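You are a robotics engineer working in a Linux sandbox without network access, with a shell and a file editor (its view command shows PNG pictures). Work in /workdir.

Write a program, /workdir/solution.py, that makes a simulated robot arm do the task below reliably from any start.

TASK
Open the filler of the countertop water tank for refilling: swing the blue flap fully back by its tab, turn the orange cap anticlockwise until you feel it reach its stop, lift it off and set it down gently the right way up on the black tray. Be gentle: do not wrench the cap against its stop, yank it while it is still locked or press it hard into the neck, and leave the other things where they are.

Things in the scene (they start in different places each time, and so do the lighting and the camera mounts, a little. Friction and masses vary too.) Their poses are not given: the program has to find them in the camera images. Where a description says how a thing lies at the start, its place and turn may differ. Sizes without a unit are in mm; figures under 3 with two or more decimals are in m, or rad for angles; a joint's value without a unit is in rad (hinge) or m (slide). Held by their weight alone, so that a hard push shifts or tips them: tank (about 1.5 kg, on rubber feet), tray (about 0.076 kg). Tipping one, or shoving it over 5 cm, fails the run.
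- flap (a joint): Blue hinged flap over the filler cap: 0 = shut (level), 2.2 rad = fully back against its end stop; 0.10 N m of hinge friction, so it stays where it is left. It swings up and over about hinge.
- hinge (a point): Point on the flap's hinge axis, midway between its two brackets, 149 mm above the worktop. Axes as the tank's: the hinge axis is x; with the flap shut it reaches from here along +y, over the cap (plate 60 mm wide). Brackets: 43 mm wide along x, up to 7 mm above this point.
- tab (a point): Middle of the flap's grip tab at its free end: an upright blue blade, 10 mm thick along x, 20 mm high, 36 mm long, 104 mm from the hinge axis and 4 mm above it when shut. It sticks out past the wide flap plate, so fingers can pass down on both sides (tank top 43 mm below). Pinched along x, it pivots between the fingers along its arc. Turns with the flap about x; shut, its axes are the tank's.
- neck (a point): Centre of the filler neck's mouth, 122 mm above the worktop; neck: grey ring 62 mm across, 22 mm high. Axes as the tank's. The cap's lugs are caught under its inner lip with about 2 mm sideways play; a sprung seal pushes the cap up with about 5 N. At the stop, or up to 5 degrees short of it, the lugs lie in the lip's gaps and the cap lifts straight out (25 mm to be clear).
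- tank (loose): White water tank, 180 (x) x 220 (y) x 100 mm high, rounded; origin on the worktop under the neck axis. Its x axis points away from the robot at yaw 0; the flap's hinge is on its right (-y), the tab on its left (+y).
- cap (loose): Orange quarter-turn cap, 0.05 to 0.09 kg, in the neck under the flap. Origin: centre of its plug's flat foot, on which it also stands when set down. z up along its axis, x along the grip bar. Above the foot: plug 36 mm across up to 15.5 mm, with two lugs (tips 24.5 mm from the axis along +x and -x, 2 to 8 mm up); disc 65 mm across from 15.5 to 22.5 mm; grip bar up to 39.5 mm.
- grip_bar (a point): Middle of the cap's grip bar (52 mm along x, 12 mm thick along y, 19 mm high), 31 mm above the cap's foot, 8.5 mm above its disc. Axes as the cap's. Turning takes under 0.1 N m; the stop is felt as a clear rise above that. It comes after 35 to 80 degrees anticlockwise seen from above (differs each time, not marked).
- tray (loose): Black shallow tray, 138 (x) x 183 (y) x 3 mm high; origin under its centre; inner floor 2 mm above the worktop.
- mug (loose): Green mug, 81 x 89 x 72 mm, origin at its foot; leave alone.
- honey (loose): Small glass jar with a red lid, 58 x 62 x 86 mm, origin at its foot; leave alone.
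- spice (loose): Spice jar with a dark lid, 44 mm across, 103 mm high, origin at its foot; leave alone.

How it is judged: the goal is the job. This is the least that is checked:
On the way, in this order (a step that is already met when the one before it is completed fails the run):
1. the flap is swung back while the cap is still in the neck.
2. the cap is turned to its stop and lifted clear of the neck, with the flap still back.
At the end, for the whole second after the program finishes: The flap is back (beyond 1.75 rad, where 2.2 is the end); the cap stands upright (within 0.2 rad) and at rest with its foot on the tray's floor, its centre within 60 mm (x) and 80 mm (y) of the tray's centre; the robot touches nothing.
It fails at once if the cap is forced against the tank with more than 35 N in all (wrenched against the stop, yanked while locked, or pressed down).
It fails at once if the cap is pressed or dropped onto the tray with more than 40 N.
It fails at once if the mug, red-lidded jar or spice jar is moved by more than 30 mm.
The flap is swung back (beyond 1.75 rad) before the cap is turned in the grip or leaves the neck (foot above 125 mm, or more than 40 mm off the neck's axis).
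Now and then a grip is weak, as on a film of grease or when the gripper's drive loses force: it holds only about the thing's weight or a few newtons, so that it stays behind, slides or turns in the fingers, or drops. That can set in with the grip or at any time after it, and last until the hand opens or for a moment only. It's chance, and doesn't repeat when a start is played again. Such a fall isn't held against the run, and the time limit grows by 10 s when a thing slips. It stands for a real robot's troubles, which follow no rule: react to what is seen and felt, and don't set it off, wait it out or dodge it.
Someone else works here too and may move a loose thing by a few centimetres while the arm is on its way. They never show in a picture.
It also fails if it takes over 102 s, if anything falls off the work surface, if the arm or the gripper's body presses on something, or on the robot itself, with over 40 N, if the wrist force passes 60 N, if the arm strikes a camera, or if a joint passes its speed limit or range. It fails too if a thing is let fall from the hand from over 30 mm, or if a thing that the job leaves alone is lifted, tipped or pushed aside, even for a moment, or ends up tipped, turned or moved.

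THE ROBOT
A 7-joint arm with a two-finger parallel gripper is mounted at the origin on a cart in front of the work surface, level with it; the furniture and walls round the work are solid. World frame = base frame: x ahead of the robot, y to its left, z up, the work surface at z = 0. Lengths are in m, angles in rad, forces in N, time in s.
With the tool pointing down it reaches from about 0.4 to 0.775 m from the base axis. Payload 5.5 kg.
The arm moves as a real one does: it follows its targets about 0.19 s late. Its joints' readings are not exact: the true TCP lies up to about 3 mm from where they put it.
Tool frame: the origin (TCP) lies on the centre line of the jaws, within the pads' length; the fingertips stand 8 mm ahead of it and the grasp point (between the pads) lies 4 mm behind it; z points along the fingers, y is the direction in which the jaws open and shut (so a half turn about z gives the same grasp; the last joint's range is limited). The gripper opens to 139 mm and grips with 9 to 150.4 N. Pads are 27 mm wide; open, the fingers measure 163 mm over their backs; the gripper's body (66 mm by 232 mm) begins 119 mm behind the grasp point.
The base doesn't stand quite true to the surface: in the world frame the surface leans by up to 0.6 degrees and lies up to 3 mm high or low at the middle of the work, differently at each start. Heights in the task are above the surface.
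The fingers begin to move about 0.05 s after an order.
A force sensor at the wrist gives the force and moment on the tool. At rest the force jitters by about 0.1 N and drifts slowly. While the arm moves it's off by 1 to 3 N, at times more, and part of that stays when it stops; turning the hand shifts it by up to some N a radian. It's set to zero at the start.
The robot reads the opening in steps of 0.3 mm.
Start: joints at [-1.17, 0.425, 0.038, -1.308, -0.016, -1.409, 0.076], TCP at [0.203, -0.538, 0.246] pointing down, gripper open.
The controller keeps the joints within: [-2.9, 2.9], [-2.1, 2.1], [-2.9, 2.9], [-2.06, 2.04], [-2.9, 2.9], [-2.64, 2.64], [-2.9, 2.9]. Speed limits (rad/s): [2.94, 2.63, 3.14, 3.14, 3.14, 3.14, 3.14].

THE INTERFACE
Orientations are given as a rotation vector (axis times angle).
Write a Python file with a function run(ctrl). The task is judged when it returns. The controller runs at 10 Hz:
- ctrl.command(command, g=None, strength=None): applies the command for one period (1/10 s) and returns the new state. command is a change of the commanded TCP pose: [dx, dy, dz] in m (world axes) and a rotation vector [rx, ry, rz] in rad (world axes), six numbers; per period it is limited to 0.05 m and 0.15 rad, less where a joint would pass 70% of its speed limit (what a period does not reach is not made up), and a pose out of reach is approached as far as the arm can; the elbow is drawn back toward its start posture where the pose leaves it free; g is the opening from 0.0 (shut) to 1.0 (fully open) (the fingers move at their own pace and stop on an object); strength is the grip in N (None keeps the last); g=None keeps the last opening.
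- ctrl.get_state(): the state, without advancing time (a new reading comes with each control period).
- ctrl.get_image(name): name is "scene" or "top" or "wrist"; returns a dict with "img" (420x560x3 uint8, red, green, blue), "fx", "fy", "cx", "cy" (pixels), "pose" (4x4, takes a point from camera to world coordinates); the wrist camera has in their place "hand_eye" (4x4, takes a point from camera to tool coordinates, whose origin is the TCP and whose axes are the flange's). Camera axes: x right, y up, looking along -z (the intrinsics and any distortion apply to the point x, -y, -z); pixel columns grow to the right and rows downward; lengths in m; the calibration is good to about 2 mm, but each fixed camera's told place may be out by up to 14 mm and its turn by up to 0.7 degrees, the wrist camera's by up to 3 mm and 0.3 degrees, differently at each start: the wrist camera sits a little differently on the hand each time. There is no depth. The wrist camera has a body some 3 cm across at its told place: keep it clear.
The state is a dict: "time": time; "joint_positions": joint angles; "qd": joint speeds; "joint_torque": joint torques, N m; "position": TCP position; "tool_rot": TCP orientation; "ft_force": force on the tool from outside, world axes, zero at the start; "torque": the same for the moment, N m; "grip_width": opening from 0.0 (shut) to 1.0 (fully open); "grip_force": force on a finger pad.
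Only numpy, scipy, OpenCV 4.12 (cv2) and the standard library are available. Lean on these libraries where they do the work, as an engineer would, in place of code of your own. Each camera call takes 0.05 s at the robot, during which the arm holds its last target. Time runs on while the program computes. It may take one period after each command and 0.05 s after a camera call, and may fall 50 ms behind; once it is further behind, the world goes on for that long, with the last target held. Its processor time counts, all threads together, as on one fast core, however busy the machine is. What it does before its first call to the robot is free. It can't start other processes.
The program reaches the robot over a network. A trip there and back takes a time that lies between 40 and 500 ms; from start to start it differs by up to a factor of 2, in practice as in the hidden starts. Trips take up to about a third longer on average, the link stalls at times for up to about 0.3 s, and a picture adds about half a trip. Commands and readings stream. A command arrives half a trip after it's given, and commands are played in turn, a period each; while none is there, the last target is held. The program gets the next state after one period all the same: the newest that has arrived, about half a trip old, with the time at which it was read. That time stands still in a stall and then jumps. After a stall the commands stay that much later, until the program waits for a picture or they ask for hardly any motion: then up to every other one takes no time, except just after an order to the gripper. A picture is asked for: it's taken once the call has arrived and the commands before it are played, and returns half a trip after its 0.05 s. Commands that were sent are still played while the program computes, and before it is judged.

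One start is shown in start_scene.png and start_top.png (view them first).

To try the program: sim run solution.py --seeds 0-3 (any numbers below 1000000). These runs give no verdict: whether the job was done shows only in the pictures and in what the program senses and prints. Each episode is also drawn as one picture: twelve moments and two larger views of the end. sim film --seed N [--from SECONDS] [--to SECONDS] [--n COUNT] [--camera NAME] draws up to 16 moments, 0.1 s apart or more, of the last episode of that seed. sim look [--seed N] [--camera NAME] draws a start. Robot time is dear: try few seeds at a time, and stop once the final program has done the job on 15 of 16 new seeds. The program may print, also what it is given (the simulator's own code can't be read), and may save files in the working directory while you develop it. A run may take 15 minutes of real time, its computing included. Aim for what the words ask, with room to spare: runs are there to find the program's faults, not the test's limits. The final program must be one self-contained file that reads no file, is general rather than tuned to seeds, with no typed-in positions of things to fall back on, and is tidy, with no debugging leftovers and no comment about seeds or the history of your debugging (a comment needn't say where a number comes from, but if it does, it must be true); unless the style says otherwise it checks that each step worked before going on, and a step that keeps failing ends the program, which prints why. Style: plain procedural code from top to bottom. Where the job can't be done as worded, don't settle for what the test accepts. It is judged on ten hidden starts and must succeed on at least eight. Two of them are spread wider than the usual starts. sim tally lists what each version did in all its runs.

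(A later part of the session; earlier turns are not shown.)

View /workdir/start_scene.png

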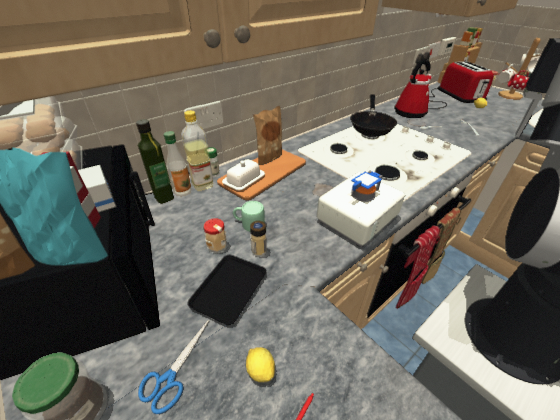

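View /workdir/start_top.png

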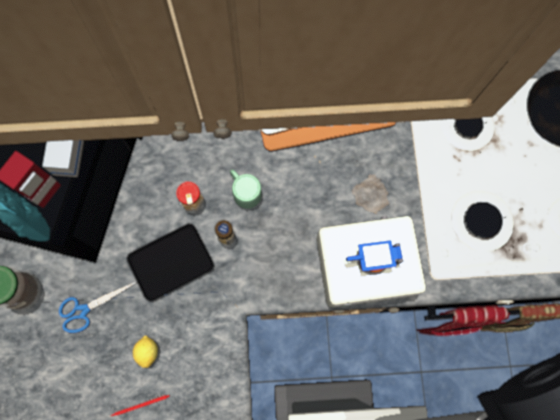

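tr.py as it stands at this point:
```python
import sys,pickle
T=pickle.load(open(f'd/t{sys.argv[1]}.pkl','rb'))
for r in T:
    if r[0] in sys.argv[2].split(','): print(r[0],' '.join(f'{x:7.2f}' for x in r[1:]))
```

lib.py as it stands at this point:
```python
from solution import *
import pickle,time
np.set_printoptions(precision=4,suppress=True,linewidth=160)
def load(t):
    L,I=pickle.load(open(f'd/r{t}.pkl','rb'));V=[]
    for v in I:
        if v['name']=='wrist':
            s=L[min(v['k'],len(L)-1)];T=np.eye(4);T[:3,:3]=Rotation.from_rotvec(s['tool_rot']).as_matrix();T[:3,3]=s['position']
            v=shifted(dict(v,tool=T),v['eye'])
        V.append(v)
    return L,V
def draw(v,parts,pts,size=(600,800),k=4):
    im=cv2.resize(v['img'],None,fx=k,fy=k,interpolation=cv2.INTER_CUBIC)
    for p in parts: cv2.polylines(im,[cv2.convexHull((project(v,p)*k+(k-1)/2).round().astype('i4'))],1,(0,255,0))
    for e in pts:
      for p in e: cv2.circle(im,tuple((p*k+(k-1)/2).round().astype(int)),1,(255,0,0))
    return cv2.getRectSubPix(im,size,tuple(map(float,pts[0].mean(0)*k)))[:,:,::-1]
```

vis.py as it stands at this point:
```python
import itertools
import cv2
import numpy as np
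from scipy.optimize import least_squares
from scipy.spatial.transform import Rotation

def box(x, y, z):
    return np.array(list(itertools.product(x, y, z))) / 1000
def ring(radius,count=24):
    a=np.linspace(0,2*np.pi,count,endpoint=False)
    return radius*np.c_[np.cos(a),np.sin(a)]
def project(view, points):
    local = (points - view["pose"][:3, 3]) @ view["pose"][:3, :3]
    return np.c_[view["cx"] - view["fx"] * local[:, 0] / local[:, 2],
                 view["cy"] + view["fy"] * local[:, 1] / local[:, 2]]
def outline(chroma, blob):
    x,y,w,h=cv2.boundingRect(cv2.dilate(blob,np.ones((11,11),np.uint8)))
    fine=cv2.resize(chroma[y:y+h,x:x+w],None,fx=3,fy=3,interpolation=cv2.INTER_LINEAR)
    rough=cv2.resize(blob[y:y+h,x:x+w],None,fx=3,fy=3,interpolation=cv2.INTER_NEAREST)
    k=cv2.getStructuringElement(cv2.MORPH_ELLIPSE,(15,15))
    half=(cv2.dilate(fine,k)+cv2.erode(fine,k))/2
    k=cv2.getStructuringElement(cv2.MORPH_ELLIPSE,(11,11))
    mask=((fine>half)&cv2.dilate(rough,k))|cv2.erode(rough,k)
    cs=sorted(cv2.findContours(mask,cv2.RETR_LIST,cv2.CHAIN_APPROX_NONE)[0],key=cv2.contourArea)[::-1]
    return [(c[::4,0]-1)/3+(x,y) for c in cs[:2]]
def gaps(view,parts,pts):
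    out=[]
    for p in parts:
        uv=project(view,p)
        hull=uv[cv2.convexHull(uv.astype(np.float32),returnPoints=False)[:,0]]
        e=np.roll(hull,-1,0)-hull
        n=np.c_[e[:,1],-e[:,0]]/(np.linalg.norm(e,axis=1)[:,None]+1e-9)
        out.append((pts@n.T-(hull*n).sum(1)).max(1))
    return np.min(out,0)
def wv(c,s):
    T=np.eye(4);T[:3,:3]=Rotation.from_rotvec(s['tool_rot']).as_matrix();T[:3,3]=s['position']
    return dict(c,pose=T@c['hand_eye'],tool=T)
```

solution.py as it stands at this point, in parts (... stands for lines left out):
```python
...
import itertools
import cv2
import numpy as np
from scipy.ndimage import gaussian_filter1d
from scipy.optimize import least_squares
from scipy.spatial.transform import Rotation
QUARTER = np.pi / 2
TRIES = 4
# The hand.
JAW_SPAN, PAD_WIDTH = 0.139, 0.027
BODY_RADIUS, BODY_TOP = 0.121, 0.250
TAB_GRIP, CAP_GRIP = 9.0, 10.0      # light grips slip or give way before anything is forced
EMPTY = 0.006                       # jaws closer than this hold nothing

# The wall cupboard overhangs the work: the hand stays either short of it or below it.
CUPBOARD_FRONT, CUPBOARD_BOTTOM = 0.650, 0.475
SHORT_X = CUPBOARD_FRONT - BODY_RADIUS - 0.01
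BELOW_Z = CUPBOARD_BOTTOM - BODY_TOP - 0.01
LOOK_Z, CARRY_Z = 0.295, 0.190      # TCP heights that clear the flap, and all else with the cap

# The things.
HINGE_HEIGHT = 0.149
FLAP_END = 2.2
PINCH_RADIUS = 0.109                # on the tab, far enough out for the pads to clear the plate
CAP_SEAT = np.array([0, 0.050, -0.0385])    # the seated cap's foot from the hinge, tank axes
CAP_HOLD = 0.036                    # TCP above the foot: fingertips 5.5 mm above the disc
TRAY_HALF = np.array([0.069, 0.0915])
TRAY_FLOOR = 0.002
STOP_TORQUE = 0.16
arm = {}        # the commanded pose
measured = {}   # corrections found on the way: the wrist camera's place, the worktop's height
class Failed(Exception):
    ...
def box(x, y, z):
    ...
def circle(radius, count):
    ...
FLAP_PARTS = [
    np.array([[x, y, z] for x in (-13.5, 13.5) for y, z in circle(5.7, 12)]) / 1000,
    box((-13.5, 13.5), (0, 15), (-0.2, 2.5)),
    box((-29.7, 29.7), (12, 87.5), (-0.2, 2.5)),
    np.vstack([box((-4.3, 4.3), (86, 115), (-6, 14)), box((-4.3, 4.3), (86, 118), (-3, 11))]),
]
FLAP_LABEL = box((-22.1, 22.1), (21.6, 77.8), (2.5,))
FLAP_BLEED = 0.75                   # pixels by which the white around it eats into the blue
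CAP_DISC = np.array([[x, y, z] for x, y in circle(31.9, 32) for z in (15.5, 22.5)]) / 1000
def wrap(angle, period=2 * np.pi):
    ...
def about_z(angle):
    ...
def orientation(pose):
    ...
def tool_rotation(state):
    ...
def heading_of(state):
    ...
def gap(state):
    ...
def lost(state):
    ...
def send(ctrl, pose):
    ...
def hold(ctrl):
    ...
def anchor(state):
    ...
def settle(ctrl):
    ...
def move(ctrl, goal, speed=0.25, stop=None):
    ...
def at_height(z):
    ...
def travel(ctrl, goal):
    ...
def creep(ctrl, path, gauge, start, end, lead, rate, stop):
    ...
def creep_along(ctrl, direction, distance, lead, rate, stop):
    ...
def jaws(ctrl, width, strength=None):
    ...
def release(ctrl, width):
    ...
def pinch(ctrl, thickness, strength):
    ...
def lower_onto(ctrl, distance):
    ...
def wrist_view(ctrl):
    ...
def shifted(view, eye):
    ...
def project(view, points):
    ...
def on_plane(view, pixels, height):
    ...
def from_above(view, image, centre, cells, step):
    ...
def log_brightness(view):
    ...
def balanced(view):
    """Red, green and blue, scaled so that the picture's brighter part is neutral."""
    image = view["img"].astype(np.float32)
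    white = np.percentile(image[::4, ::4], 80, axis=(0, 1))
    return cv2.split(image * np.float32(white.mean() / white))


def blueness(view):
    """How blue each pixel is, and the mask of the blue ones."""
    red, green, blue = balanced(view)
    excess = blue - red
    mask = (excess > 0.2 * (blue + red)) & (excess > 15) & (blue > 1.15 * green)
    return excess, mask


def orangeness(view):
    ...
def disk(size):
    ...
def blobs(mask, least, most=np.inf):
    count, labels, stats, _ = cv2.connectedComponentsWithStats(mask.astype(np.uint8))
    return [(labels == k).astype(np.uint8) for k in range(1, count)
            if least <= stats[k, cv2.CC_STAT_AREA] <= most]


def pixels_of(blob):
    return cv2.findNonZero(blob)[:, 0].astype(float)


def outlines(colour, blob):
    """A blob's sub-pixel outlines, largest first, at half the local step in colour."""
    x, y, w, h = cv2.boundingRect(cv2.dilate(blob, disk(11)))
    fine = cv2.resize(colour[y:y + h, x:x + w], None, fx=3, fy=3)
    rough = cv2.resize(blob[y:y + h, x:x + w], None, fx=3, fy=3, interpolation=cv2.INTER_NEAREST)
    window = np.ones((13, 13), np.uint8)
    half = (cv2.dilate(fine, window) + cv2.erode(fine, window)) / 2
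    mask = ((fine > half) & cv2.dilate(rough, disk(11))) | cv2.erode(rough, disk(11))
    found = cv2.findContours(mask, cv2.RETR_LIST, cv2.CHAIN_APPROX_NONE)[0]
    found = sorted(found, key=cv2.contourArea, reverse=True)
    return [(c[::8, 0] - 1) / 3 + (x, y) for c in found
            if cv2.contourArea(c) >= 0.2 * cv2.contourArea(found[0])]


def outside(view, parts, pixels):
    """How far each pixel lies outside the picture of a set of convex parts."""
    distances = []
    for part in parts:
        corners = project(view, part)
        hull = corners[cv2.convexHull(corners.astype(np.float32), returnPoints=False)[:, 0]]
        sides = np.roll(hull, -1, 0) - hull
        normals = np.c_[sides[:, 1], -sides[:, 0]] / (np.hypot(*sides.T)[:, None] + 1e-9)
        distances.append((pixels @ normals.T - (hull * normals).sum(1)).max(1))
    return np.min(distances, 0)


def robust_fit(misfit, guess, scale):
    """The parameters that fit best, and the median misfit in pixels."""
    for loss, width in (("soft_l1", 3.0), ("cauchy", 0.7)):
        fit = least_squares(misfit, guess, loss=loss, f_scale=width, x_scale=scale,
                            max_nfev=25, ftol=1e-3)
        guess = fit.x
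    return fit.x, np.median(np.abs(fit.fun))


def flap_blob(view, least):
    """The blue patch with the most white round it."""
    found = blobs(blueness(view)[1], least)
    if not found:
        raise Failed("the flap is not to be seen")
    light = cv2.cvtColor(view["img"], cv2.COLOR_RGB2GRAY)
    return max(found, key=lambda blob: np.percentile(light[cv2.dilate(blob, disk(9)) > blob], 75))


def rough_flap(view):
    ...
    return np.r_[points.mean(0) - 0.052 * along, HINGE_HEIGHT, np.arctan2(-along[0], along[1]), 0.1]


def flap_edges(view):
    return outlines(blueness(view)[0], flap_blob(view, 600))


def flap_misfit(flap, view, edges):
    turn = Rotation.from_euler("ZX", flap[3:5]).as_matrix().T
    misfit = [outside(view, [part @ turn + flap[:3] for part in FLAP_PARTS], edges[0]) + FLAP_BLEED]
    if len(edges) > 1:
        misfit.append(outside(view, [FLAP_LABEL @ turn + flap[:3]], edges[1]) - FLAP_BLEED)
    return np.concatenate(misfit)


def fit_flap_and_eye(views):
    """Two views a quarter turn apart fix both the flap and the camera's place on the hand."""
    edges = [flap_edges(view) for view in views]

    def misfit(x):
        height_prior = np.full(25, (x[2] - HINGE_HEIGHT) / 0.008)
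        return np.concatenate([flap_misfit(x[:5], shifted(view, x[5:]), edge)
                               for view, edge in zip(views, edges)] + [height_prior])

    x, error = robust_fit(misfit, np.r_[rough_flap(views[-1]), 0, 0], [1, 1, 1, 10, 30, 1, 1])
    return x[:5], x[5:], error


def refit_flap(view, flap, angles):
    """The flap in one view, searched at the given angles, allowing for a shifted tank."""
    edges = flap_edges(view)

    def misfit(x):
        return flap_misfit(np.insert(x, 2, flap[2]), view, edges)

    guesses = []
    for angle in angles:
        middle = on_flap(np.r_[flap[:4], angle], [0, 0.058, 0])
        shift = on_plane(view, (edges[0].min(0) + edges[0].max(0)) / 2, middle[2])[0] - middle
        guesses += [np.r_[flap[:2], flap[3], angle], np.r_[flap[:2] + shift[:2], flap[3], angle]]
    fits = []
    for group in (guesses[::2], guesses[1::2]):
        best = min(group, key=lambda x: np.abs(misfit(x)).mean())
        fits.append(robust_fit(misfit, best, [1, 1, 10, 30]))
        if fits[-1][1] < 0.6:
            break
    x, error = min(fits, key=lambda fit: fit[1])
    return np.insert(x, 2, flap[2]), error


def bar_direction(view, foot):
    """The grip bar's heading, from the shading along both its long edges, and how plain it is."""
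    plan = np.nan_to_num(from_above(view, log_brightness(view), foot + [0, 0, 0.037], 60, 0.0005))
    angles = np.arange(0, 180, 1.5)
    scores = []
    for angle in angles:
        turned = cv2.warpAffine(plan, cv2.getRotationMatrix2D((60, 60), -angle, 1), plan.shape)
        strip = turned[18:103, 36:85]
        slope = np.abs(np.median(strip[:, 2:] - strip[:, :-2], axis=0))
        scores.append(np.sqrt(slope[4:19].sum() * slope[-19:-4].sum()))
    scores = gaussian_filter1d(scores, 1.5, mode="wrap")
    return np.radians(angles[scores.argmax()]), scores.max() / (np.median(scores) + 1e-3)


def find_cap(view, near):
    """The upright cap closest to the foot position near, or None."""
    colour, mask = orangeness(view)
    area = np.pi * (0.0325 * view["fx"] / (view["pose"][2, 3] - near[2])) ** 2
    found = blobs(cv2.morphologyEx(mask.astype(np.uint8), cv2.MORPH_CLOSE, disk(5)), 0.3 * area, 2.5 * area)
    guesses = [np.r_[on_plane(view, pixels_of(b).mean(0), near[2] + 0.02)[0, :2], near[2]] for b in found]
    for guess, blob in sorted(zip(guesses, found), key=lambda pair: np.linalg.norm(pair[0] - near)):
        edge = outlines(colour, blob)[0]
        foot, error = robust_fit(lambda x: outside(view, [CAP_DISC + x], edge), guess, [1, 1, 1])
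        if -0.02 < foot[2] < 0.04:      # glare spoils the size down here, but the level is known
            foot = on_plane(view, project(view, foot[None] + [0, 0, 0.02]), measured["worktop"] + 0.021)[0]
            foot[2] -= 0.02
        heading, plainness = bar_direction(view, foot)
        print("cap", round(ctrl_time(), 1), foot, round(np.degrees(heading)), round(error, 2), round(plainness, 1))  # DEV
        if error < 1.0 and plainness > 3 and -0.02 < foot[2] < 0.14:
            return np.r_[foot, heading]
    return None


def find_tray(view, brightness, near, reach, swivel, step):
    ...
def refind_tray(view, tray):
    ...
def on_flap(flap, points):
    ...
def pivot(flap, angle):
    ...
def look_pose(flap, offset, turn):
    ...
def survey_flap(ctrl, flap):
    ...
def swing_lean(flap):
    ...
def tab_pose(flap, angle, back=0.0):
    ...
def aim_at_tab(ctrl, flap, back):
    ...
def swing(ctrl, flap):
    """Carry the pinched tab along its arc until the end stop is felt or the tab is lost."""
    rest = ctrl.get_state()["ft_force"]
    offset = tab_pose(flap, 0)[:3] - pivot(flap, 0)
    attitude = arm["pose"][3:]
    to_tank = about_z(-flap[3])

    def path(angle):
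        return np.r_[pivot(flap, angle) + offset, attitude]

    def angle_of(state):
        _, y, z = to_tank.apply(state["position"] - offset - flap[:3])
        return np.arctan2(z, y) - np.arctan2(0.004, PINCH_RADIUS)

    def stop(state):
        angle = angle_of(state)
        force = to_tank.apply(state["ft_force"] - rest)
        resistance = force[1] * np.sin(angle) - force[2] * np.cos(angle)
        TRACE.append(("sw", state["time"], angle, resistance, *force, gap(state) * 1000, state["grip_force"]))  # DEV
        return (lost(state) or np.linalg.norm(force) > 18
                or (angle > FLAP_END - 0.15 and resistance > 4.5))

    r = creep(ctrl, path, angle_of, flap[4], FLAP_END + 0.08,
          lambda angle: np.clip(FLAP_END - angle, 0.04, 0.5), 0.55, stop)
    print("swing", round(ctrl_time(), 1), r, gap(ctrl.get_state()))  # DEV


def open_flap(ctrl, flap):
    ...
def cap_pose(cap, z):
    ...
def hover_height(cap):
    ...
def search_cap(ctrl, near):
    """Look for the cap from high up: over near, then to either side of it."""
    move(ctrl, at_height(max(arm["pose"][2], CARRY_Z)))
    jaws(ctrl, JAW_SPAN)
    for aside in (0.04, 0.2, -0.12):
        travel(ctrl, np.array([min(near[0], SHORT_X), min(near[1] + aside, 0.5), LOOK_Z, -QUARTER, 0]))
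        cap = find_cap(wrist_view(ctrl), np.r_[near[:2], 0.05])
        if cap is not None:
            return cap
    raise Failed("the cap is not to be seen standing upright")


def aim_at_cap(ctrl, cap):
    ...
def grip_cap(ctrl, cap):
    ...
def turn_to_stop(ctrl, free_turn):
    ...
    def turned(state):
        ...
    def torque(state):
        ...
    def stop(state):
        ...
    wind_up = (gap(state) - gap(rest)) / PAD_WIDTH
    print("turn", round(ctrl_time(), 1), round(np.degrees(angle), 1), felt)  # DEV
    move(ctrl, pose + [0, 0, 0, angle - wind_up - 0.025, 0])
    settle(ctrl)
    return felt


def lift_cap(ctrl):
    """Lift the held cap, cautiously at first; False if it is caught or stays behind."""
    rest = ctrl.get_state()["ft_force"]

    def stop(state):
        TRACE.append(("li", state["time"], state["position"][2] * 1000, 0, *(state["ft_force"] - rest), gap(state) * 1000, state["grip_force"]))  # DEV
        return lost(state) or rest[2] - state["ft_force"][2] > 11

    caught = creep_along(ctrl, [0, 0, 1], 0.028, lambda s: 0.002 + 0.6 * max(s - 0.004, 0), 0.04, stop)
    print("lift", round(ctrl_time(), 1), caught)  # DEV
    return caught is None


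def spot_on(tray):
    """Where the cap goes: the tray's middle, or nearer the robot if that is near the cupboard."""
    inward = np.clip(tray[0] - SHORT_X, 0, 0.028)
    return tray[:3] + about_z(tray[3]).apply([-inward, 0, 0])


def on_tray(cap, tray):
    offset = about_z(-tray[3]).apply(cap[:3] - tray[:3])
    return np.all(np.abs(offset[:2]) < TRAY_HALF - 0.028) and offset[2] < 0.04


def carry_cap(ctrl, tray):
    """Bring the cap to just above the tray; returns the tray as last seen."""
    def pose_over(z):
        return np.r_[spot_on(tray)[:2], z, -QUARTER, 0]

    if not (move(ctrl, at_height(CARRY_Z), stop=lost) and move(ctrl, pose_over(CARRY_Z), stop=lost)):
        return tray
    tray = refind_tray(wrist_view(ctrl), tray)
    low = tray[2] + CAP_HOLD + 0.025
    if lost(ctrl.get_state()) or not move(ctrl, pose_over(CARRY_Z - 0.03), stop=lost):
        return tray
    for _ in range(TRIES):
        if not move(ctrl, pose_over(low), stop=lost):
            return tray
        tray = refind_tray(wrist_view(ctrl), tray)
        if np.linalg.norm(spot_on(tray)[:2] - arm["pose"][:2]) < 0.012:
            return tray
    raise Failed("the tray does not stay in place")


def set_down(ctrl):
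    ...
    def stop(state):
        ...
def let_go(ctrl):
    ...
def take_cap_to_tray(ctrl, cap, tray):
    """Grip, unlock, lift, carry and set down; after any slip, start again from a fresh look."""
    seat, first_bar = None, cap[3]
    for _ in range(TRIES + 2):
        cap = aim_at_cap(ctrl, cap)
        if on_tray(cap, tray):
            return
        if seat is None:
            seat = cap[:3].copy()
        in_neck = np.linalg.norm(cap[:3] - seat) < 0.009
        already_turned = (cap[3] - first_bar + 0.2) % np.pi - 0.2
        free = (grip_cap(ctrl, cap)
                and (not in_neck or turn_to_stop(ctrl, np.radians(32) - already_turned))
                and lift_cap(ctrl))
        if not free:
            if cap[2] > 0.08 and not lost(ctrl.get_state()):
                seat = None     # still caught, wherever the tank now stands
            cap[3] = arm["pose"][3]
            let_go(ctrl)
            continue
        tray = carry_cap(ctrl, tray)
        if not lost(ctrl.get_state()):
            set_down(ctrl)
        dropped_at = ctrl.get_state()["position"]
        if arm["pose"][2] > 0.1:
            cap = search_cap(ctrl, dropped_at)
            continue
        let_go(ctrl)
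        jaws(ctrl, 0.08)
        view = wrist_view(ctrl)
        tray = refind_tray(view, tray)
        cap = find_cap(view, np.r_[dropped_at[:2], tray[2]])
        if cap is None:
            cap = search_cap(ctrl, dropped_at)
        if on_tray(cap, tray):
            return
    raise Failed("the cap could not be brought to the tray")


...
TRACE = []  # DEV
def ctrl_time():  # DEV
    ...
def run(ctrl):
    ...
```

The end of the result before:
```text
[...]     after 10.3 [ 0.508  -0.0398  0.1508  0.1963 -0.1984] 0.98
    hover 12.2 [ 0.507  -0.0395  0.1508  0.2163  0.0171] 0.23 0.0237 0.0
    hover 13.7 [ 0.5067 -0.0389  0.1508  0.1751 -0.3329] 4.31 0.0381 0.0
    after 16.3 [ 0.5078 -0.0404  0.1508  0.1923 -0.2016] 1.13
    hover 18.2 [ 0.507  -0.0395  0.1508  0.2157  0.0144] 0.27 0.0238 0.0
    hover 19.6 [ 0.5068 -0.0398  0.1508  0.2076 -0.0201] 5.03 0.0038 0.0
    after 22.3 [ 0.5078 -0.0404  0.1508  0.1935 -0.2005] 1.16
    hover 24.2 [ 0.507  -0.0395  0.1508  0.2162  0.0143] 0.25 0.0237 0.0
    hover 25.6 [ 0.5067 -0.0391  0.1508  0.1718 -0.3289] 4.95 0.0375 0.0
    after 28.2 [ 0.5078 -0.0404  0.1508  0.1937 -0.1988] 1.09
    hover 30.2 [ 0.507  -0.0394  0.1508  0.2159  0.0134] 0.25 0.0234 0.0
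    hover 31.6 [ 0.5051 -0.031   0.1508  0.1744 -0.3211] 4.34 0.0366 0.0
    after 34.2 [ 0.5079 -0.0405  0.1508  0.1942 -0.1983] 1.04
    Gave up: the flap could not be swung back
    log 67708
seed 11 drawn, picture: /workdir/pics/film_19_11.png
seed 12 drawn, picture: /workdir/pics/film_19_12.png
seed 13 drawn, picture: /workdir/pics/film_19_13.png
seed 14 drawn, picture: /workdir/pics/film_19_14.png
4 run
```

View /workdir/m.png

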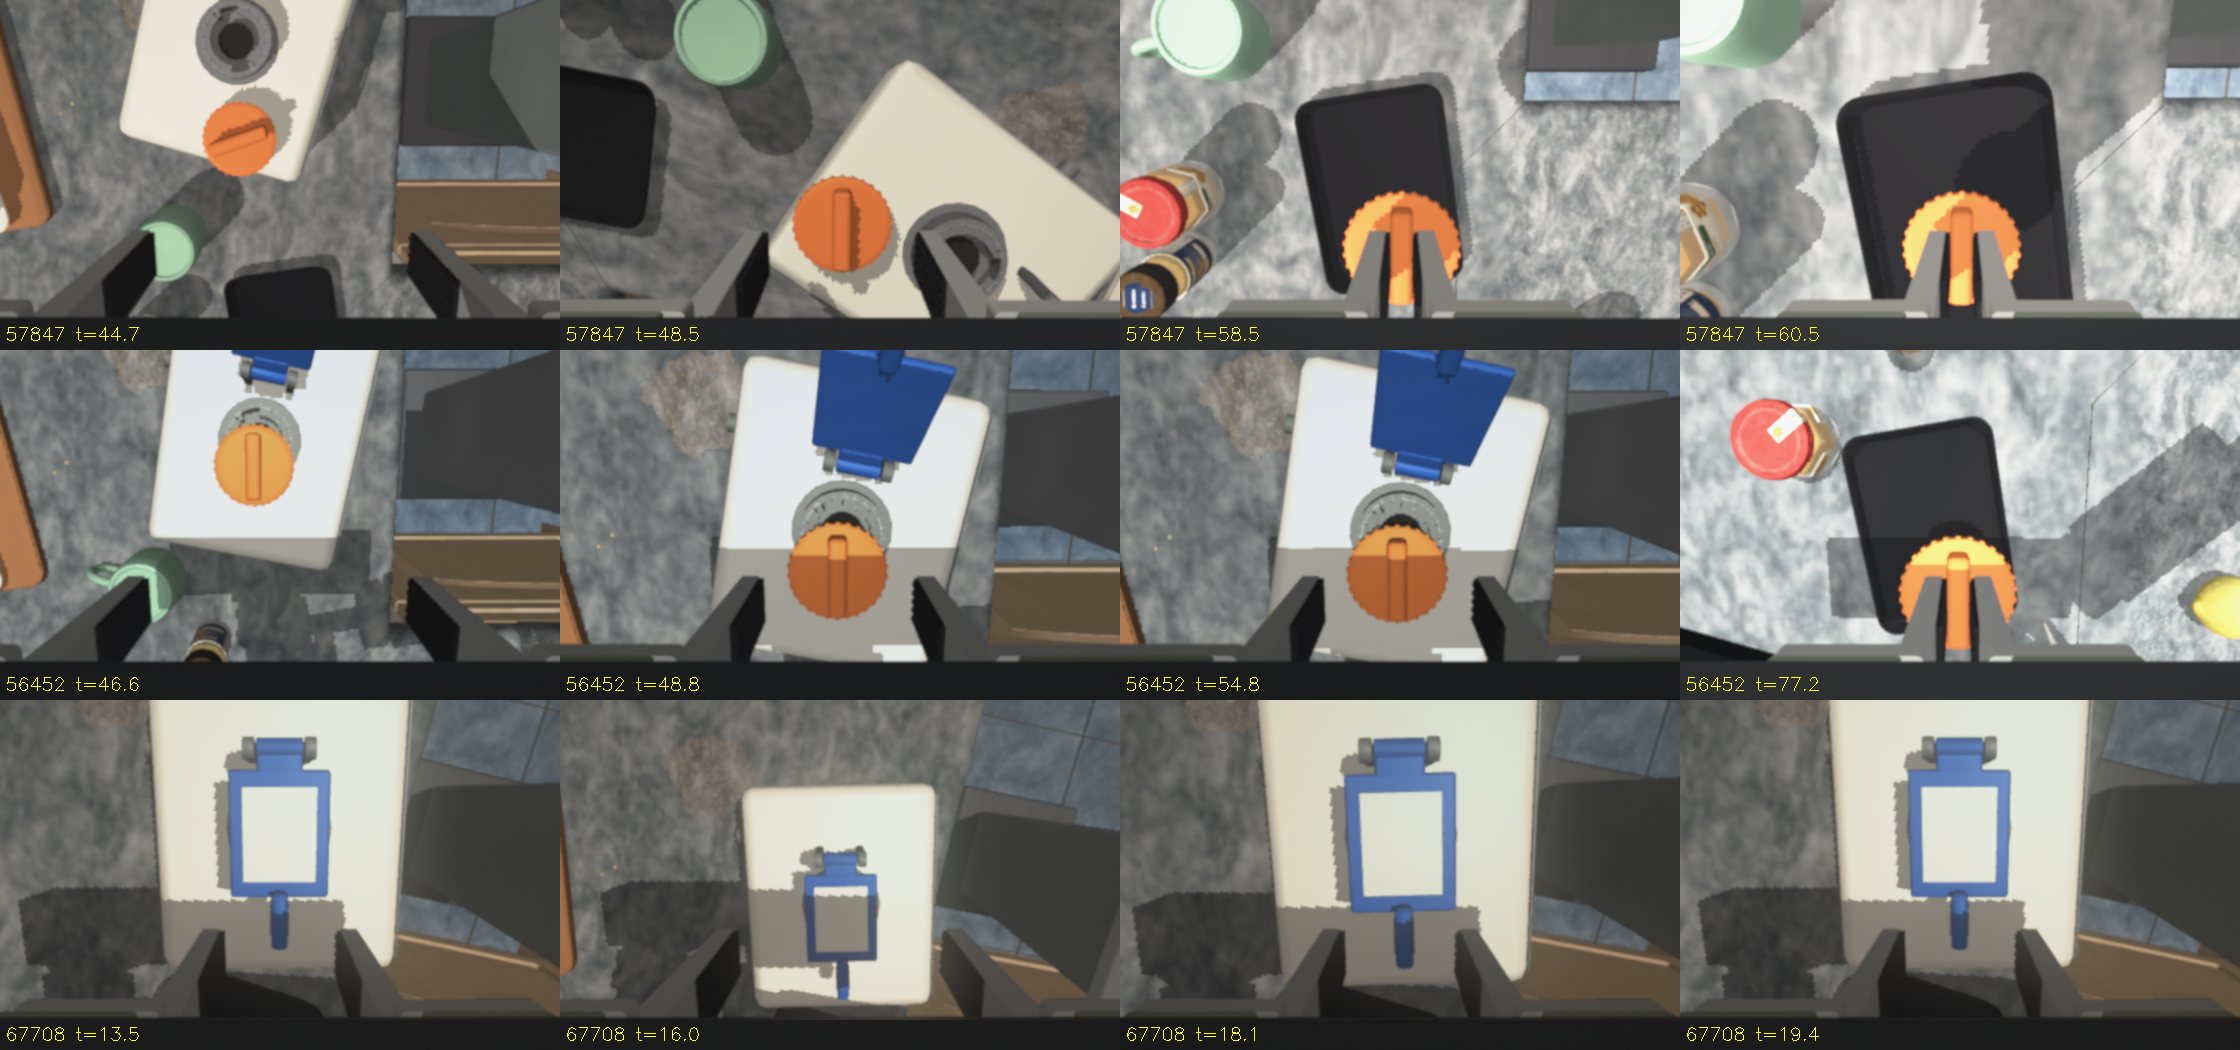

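```bash
cd /workdir; python3 tr.py 56452 li | awk 'NR%8==1' | head -24; cat > t11.py <<'E'
from lib import *
L,V=load(67708);o=[]
for i in (3,4):
    v=V[i];c,m=blueness(v);b=flap_blob(v,600);e=outlines(c,b);o.append(draw(v,[],e,(500,900)))
    o.append(draw(dict(v,img=np.dstack([m*np.uint8(255)]*3)),[],e,(500,900)))
cv2.imwrite('m.png',np.hstack(o))
r,g,b=balanced(V[3]);print(np.c_[r[185:205,279],g[185:205,279],b[185:205,279]].round())
L,V=load(56452)
for s in L:
    if 58<s['time']<62 and round(s['time']*10)%4==0: print(s['time'],s['position']-s['cmd'][:3],s['joint_positions'])
E
python3 t11.py; sim film --seed 13 --from 45 --to 52 --n 8 --camera scene
```

View /workdir/m.png

View /workdir/pics/film_19_13.png

```text
li   36.97  149.70    0.00    0.00    0.00    0.00   11.85   10.00
li   37.77  151.80    0.00    0.77    0.07   -1.59   11.85    9.99
li   38.58  154.38    0.00    1.75    0.79   -5.78   11.85    9.99
li   39.38  160.97    0.00    2.02    0.86   -5.98   11.85    9.99
li   40.17  177.11    0.00    3.10    1.48   -5.45   11.85    9.99
li   71.15  163.25    0.00    0.03    0.07    0.21   11.85    9.99
li   71.96  165.67    0.00   -1.08    0.50   -7.27   11.85    9.98
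li   72.76  169.37    0.00   -1.17    0.72   -6.98   11.85    9.98
li   73.56  178.33    0.00   -1.30    0.25   -7.42   11.85    9.99
[[ 97. 130. 152.]
 [ 92. 128. 152.]
 [ 92. 128. 152.]
 [ 90. 126. 150.]
 [ 88. 121. 143.]
 [ 84. 110. 126.]
 [ 79.  96. 103.]
 [ 75.  89.  92.]
 [ 75.  91.  96.]
 [ 77.  97. 109.]
 [ 79. 104. 121.]
 [ 80. 109. 131.]
 [ 82. 114. 137.]
 [ 84. 118. 142.]
 [ 86. 121. 146.]
 [ 87. 122. 149.]
 [ 86. 122. 149.]
 [ 86. 122. 149.]
 [ 86. 122. 149.]
 [ 85. 121. 149.]]
58.3583 [0.0001 0.0001 0.0003] [ 0.158   0.4157 -0.0327 -1.5521  0.0144 -1.1734  1.6933]
58.45 [0.0002 0.0001 0.0003] [ 0.1579  0.4157 -0.0326 -1.5521  0.0144 -1.1732  1.6933]
58.75 [0.0002 0.0001 0.0002] [ 0.1578  0.4157 -0.0324 -1.5522  0.0144 -1.1732  1.6933]
58.85 [0.0002 0.0001 0.0007] [ 0.1577  0.4157 -0.0324 -1.5522  0.0144 -1.1732  1.6933]
59.1583 [0.0003 0.     0.0011] [ 0.1576  0.4156 -0.0324 -1.5526  0.0143 -1.1724  1.6933]
59.25 [0.0003 0.     0.0011] [ 0.1576  0.4156 -0.0324 -1.5527  0.0143 -1.1723  1.6933]
59.5583 [0.0003 0.     0.0011] [ 0.1576  0.4156 -0.0324 -1.5528  0.0143 -1.1721  1.6933]
59.95 [ 0.0008 -0.0002  0.0003] [ 0.1522  0.4155 -0.0249 -1.5543  0.0106 -1.171   1.657 ]
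60.3583 [ 0.0011 -0.0002  0.0002] [ 0.1444  0.4131 -0.014  -1.5572  0.0058 -1.17    1.596 ]
60.7583 [ 0.0011 -0.0001  0.0002] [ 0.1378  0.4109 -0.0047 -1.5597  0.0018 -1.1695  1.535 ]
60.85 [ 0.0011 -0.0001  0.0002] [ 0.1364  0.4104 -0.0028 -1.5602  0.0011 -1.1694  1.5212]
61.15 [ 0.0012 -0.0001  0.0002] [ 0.1323  0.409   0.003  -1.5618 -0.0014 -1.1691  1.4752]
61.55 [ 0.0012 -0.0001  0.0002] [ 0.1274  0.4074  0.0098 -1.5637 -0.0042 -1.1689  1.4136]
61.65 [ 0.0012 -0.0001  0.0002] [ 0.1263  0.4071  0.0114 -1.5641 -0.0049 -1.1688  1.3979]
61.9583 [ 0.0012 -0.0001  0.0002] [ 0.1232  0.4061  0.0157 -1.5653 -0.0067 -1.1687  1.3505]
picture: /workdir/pics/part_0_13.png
```

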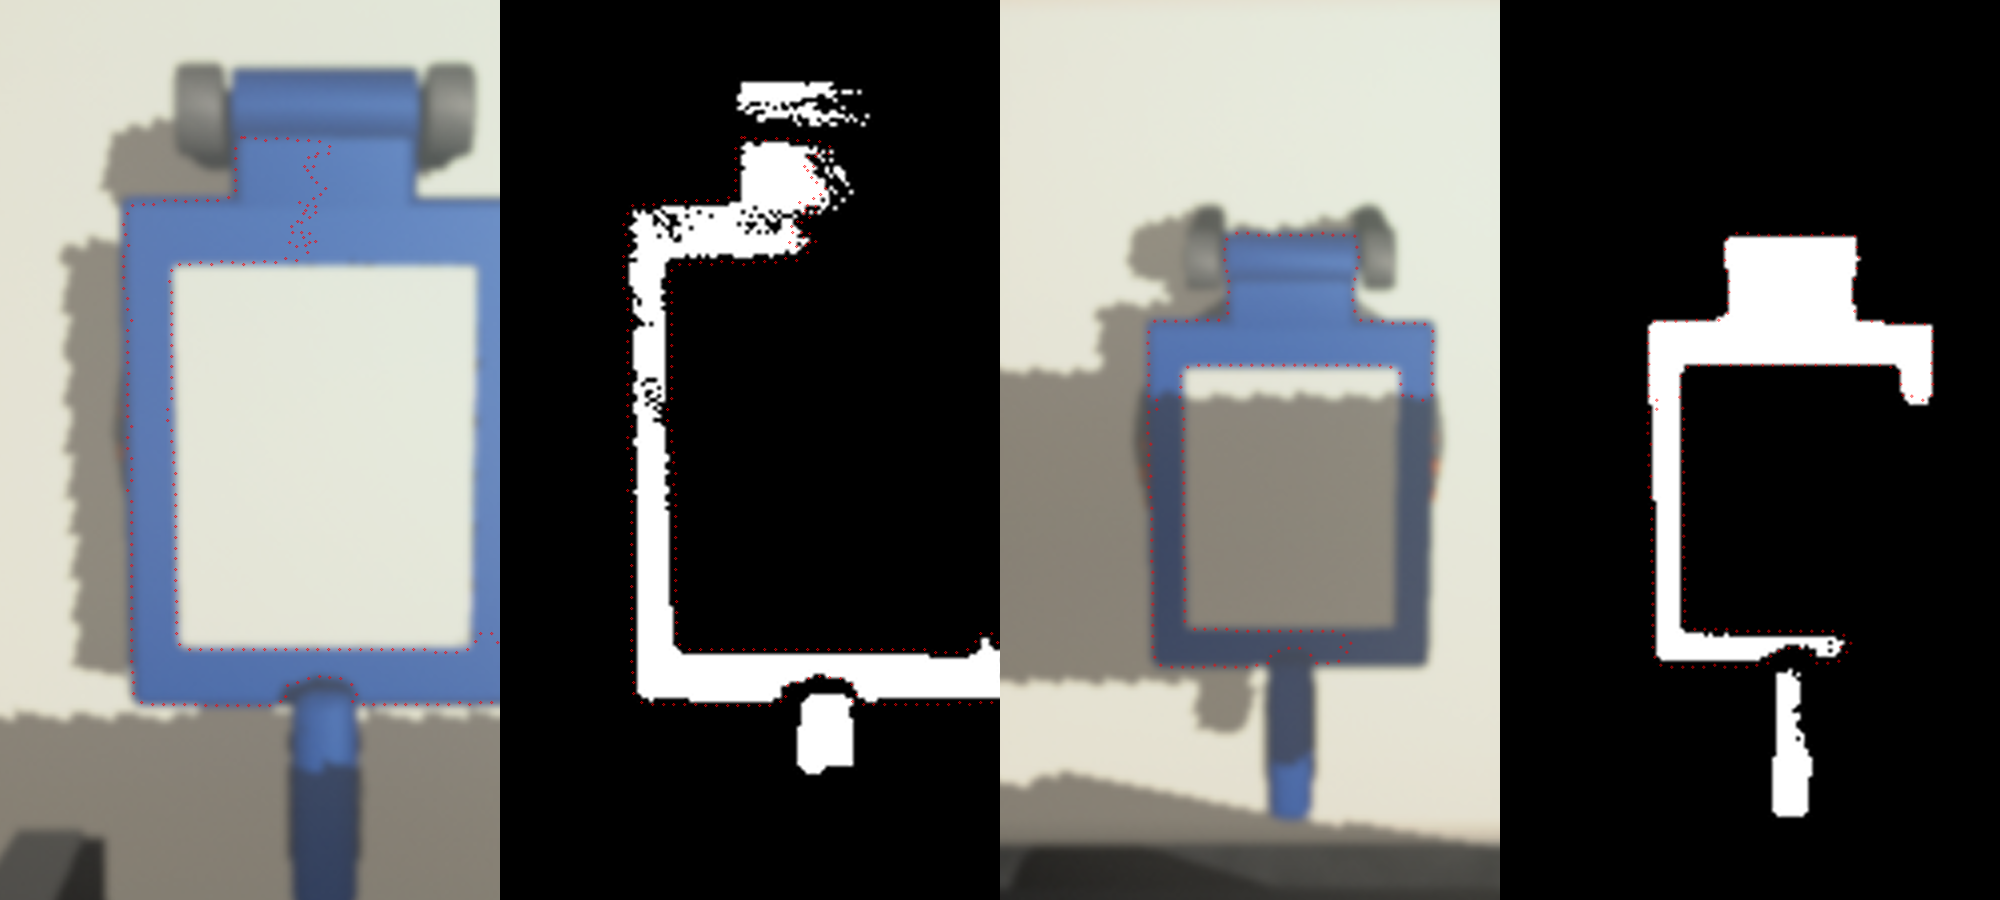

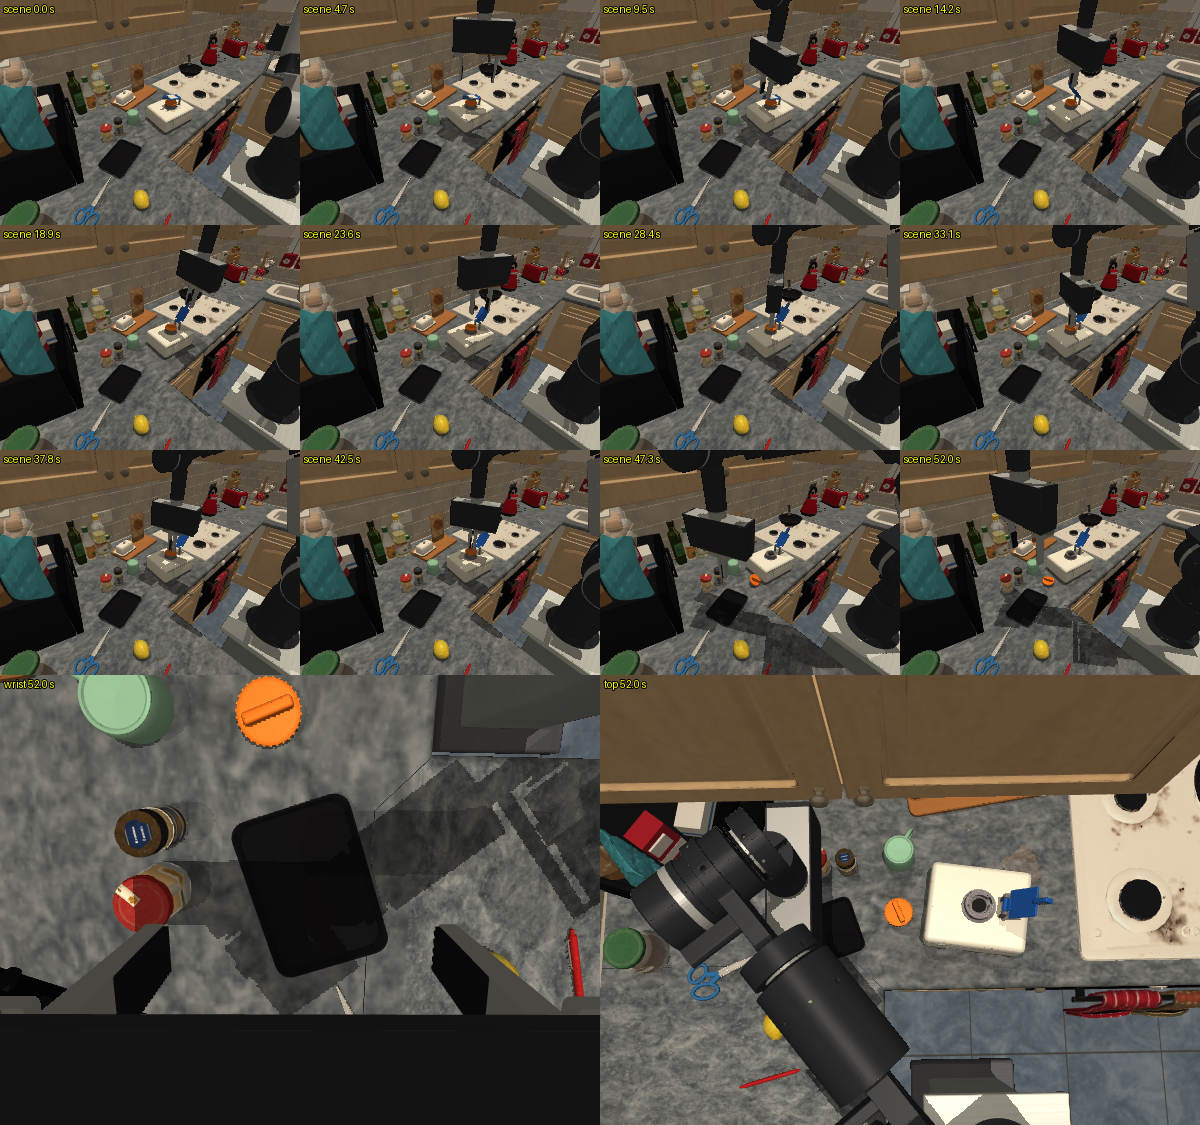

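```bash
cd /workdir; python3 - <<'E'
s=open('solution.py').read()
def rep(a,b):
    global s
    assert s.count(a)>=1,a
    s=s.replace(a,b)
rep('''so that the picture's brighter part is neutral''','''so that the picture's whitest part is neutral''')
rep('''    white = np.percentile(image[::4, ::4], 80, axis=(0, 1))
''','''    sample = image[::4, ::4].reshape(-1, 3)
    white = sample[sample.min(1) >= np.percentile(sample.min(1), 93)].mean(0)
''')
rep("(excess > 0.2 * (blue + red)) & (excess > 15) & (blue > 1.15 * green)","(excess > 0.16 * (blue + red)) & (excess > 14) & (blue > 1.13 * green)")
rep("CUPBOARD_FRONT, CUPBOARD_BOTTOM = 0.650, 0.475\nSHORT_X = CUPBOARD_FRONT - BODY_RADIUS - 0.01","CUPBOARD_FRONT, CUPBOARD_KNOBS, CUPBOARD_BOTTOM = 0.650, 0.615, 0.475\nSHORT_X = CUPBOARD_KNOBS - BODY_RADIUS - 0.005")
rep("BELOW_Z = CUPBOARD_BOTTOM - BODY_TOP - 0.01\n","BELOW_Z = CUPBOARD_BOTTOM - BODY_TOP - 0.01\nWRIST_CLEAR_X = 0.555               # up to here the upright wrist passes the knobs\n")
# outlines -> all points
a=s.index('def outlines');b=s.index('def outside')
t=s[a:b]
t=t.replace("def outlines(","def outline(").replace("A blob's sub-pixel outlines, largest first, at half the local step in colour.","Sub-pixel points round a blob and its larger holes, at half the local step in colour.")
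t=t[:t.index("    found = sorted")]+'''    largest = max(map(cv2.contourArea, found))
    points = np.vstack([c[::8, 0] for c in found if cv2.contourArea(c) >= 0.05 * largest])
    return (points - 1) / 3 + (x, y)


'''
s=s[:a]+t+s[b:]
rep("outlines(colour, blob)[0]","outline(colour, blob)")
rep("return outlines(blueness(view)[0], flap_blob(view, 600))","return outline(blueness(view)[0], flap_blob(view, 600))")
rep("    found = blobs(blueness(view)[1], least)\n","    found = blobs(blueness(view)[1], least)\n")
rep('''    count, labels, stats, _ = cv2.connectedComponentsWithStats(mask.astype(np.uint8))''','''    mask = cv2.morphologyEx(mask.astype(np.uint8), cv2.MORPH_CLOSE, disk(5))
    count, labels, stats, _ = cv2.connectedComponentsWithStats(mask)''')
rep("blobs(cv2.morphologyEx(mask.astype(np.uint8), cv2.MORPH_CLOSE, disk(5)), 0.3","blobs(mask, 0.3")
a=s.index('def flap_misfit');b=s.index('def fit_flap_and_eye')
s=s[:a]+'''def flap_misfit(flap, view, edges):
    """How far each edge pixel lies outside the flap's blue; its top face has a white label."""
    axes = Rotation.from_euler("ZX", flap[3:5]).as_matrix().T
    misfit = outside(view, [part @ axes + flap[:3] for part in FLAP_PARTS], edges)
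    if (view["pose"][:3, 3] - flap[:3]) @ axes[2] > 0.02:
        misfit = np.maximum(misfit, -outside(view, [FLAP_LABEL @ axes + flap[:3]], edges))
    return misfit + FLAP_BLEED


'''+s[b:]
rep("(edges[0].min(0) + edges[0].max(0)) / 2","(edges.min(0) + edges.max(0)) / 2")
rep('''def robust_fit(misfit, guess, scale):''','''def robust_fit(misfit, guess, scale, bounds=(-np.inf, np.inf)):''')
rep("least_squares(misfit, guess, loss","least_squares(misfit, guess, bounds=bounds, loss")
rep("robust_fit(misfit, best, [1, 1, 10, 30])","robust_fit(misfit, best, [1, 1, 10, 30], ([-2, -2, -2, -0.05], [2, 2, 2, FLAP_END + 0.1]))")
rep("for angle in angles:\n        middle","for angle in np.clip(angles, 0, FLAP_END):\n        middle")
rep("FLAP_END + 0.08","FLAP_END + 0.13")
rep("for aside in (0.04, 0.2, -0.12):","for aside in (-0.04, 0.14, -0.22):")
rep("min(near[1] + aside, 0.5)","min(near[1] + aside, 0.45)")
# lift
rep('''def lift_cap(ctrl):
    """Lift the held cap, cautiously at first; False if it is caught or stays behind."""
    rest = ctrl.get_state()["ft_force"]

''','''def lift_cap(ctrl, rest):
    """Lift the held cap, cautiously at first; False if it is caught or stays behind.

    rest is the force read with the hand free.
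    """
''')
rep('state["ft_force"][2] > 11','state["ft_force"][2] > 7')
rep("and lift_cap(ctrl))","and lift_cap(ctrl, rest))")
rep("        free = (grip_cap",'        rest = ctrl.get_state()["ft_force"]\n        free = (grip_cap')
rep("inward = np.clip(tray[0] - SHORT_X, 0, 0.028)","inward = np.clip(tray[0] - WRIST_CLEAR_X + 0.02, 0, 0.03)")
rep("TRAY_HALF - 0.028","TRAY_HALF - 0.026")
rep('''        return np.r_[spot_on(tray)[:2], z, -QUARTER, 0]
''','''        x, y, _ = spot_on(tray)
        return np.array([x, y, z, -QUARTER, np.clip((x - WRIST_CLEAR_X) / 0.35, 0, 0.12)])
''')
rep('''    """Bring the cap to just above the tray; returns the tray as last seen."""''','''    """Bring the cap to just above the tray; returns the tray as last seen.

    The camera is turned toward the tank's side, and over a far tray the hand leans back a little.
    """''')
open('solution.py','w').write(s)
E
cat > t12.py <<'E'
from lib import *
import solution as S,glob,io,contextlib
for fn in sorted(glob.glob('d/r*.pkl')):
    t=fn[3:-4];V=load(t)[1];t0=time.time()
    f,eye,e=fit_flap_and_eye(V[1:3]);S.measured.update(worktop=f[2]-.149);r=rough_flap(V[0])
    out=f'{t} {(r-f)[[0,1,3]].round(3)} {f.round(3)} {(eye*1e3).round(1)} {e:.2f} |'
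    for i in (3,4):
        h,e=refit_flap(shifted(V[i],eye),f,np.linspace(0,2.2,23));out+=f' {((h-f)[:2]*1e3).round(1)} {h[4]:.2f} {e:.2f} |'
    with contextlib.redirect_stdout(io.StringIO()): c=find_cap(shifted(V[4],eye),f[:3]+about_z(f[3]).apply(CAP_SEAT))
    print(out,c if c is None else c.round(3),round(time.time()-t0,2))
E
python3 t12.py
```

```text
49533 [-0.012 -0.005 -0.072] [ 0.527 -0.101  0.145 -0.13   0.243] [-2.5 -0.7] 0.20 | [-0.2 -0.1] 0.23 0.17 | [ 0.  -0.5] 0.23 0.19 | None 0.24
56452 [-0.008  0.004 -0.079] [ 0.526 -0.032  0.153 -0.189  0.252] [-0.8  1. ] 0.20 | [-0.4 -0.2] 0.25 0.19 | [-0.1 -0.6] 2.19 0.31 | [0.536 0.015 0.116 0.654] 0.19
57847 [-0.024 -0.004 -0.058] [ 0.545 -0.062  0.147 -0.282  0.143] [ 2.5 -1.6] 0.18 | [ 0.1 -0.4] 0.13 0.26 | [-0.1  0.7] 2.22 0.30 | [ 0.558 -0.015  0.108  0.576] 0.17
59690 [-0.018 -0.001 -0.044] [ 0.548  0.047  0.151 -0.248  0.127] [-0.2  0.6] 0.20 | [ 0.1 -0.4] 0.12 0.21 | [-0.   0.2] 2.21 0.30 | [0.56  0.094 0.113 0.654] 0.24
67708 [-0.002  0.01  -0.008] [ 0.508 -0.039  0.151  0.218  0.019] [ 1.  -0.2] 0.24 | [-0.9 -0.2] 0.01 0.22 | [ 0.4 -0.3] 0.01 0.31 | None 0.21
69806 [ 0.009 -0.003 -0.058] [ 0.531 -0.06   0.151  0.167  0.242] [-0.9 -1.4] 0.24 | [-0.1  0.3] 0.25 0.25 | [ 0.1 -0.6] 2.18 0.27 | [ 0.523 -0.012  0.113  1.623] 0.21
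76769 [-0.008  0.002 -0.023] [ 0.534 -0.077  0.149 -0.209  0.089] [1.6 2.8] 0.18 | [-0.3 -0.4] 0.08 0.21 | [-0.1 -0.5] 2.19 0.23 | [ 0.544 -0.03   0.112  1.178] 0.21
82045 [-0.002 -0.005 -0.03 ] [ 0.532 -0.02   0.15  -0.161  0.155] [0.8 0.8] 0.17 | [-0.1 -0.7] 0.15 0.20 | [-0.3 -0.4] 2.20 0.33 | [0.539 0.027 0.114 1.204] 0.23
83567 [-0.002 -0.014 -0.007] [0.542 0.041 0.151 0.172 0.042] [0.8 0.5] 0.19 | [-0.4  0.1] 0.03 0.25 | [-0.2  0. ] 2.21 0.25 | [0.533 0.089 0.113 1.204] 0.21
```

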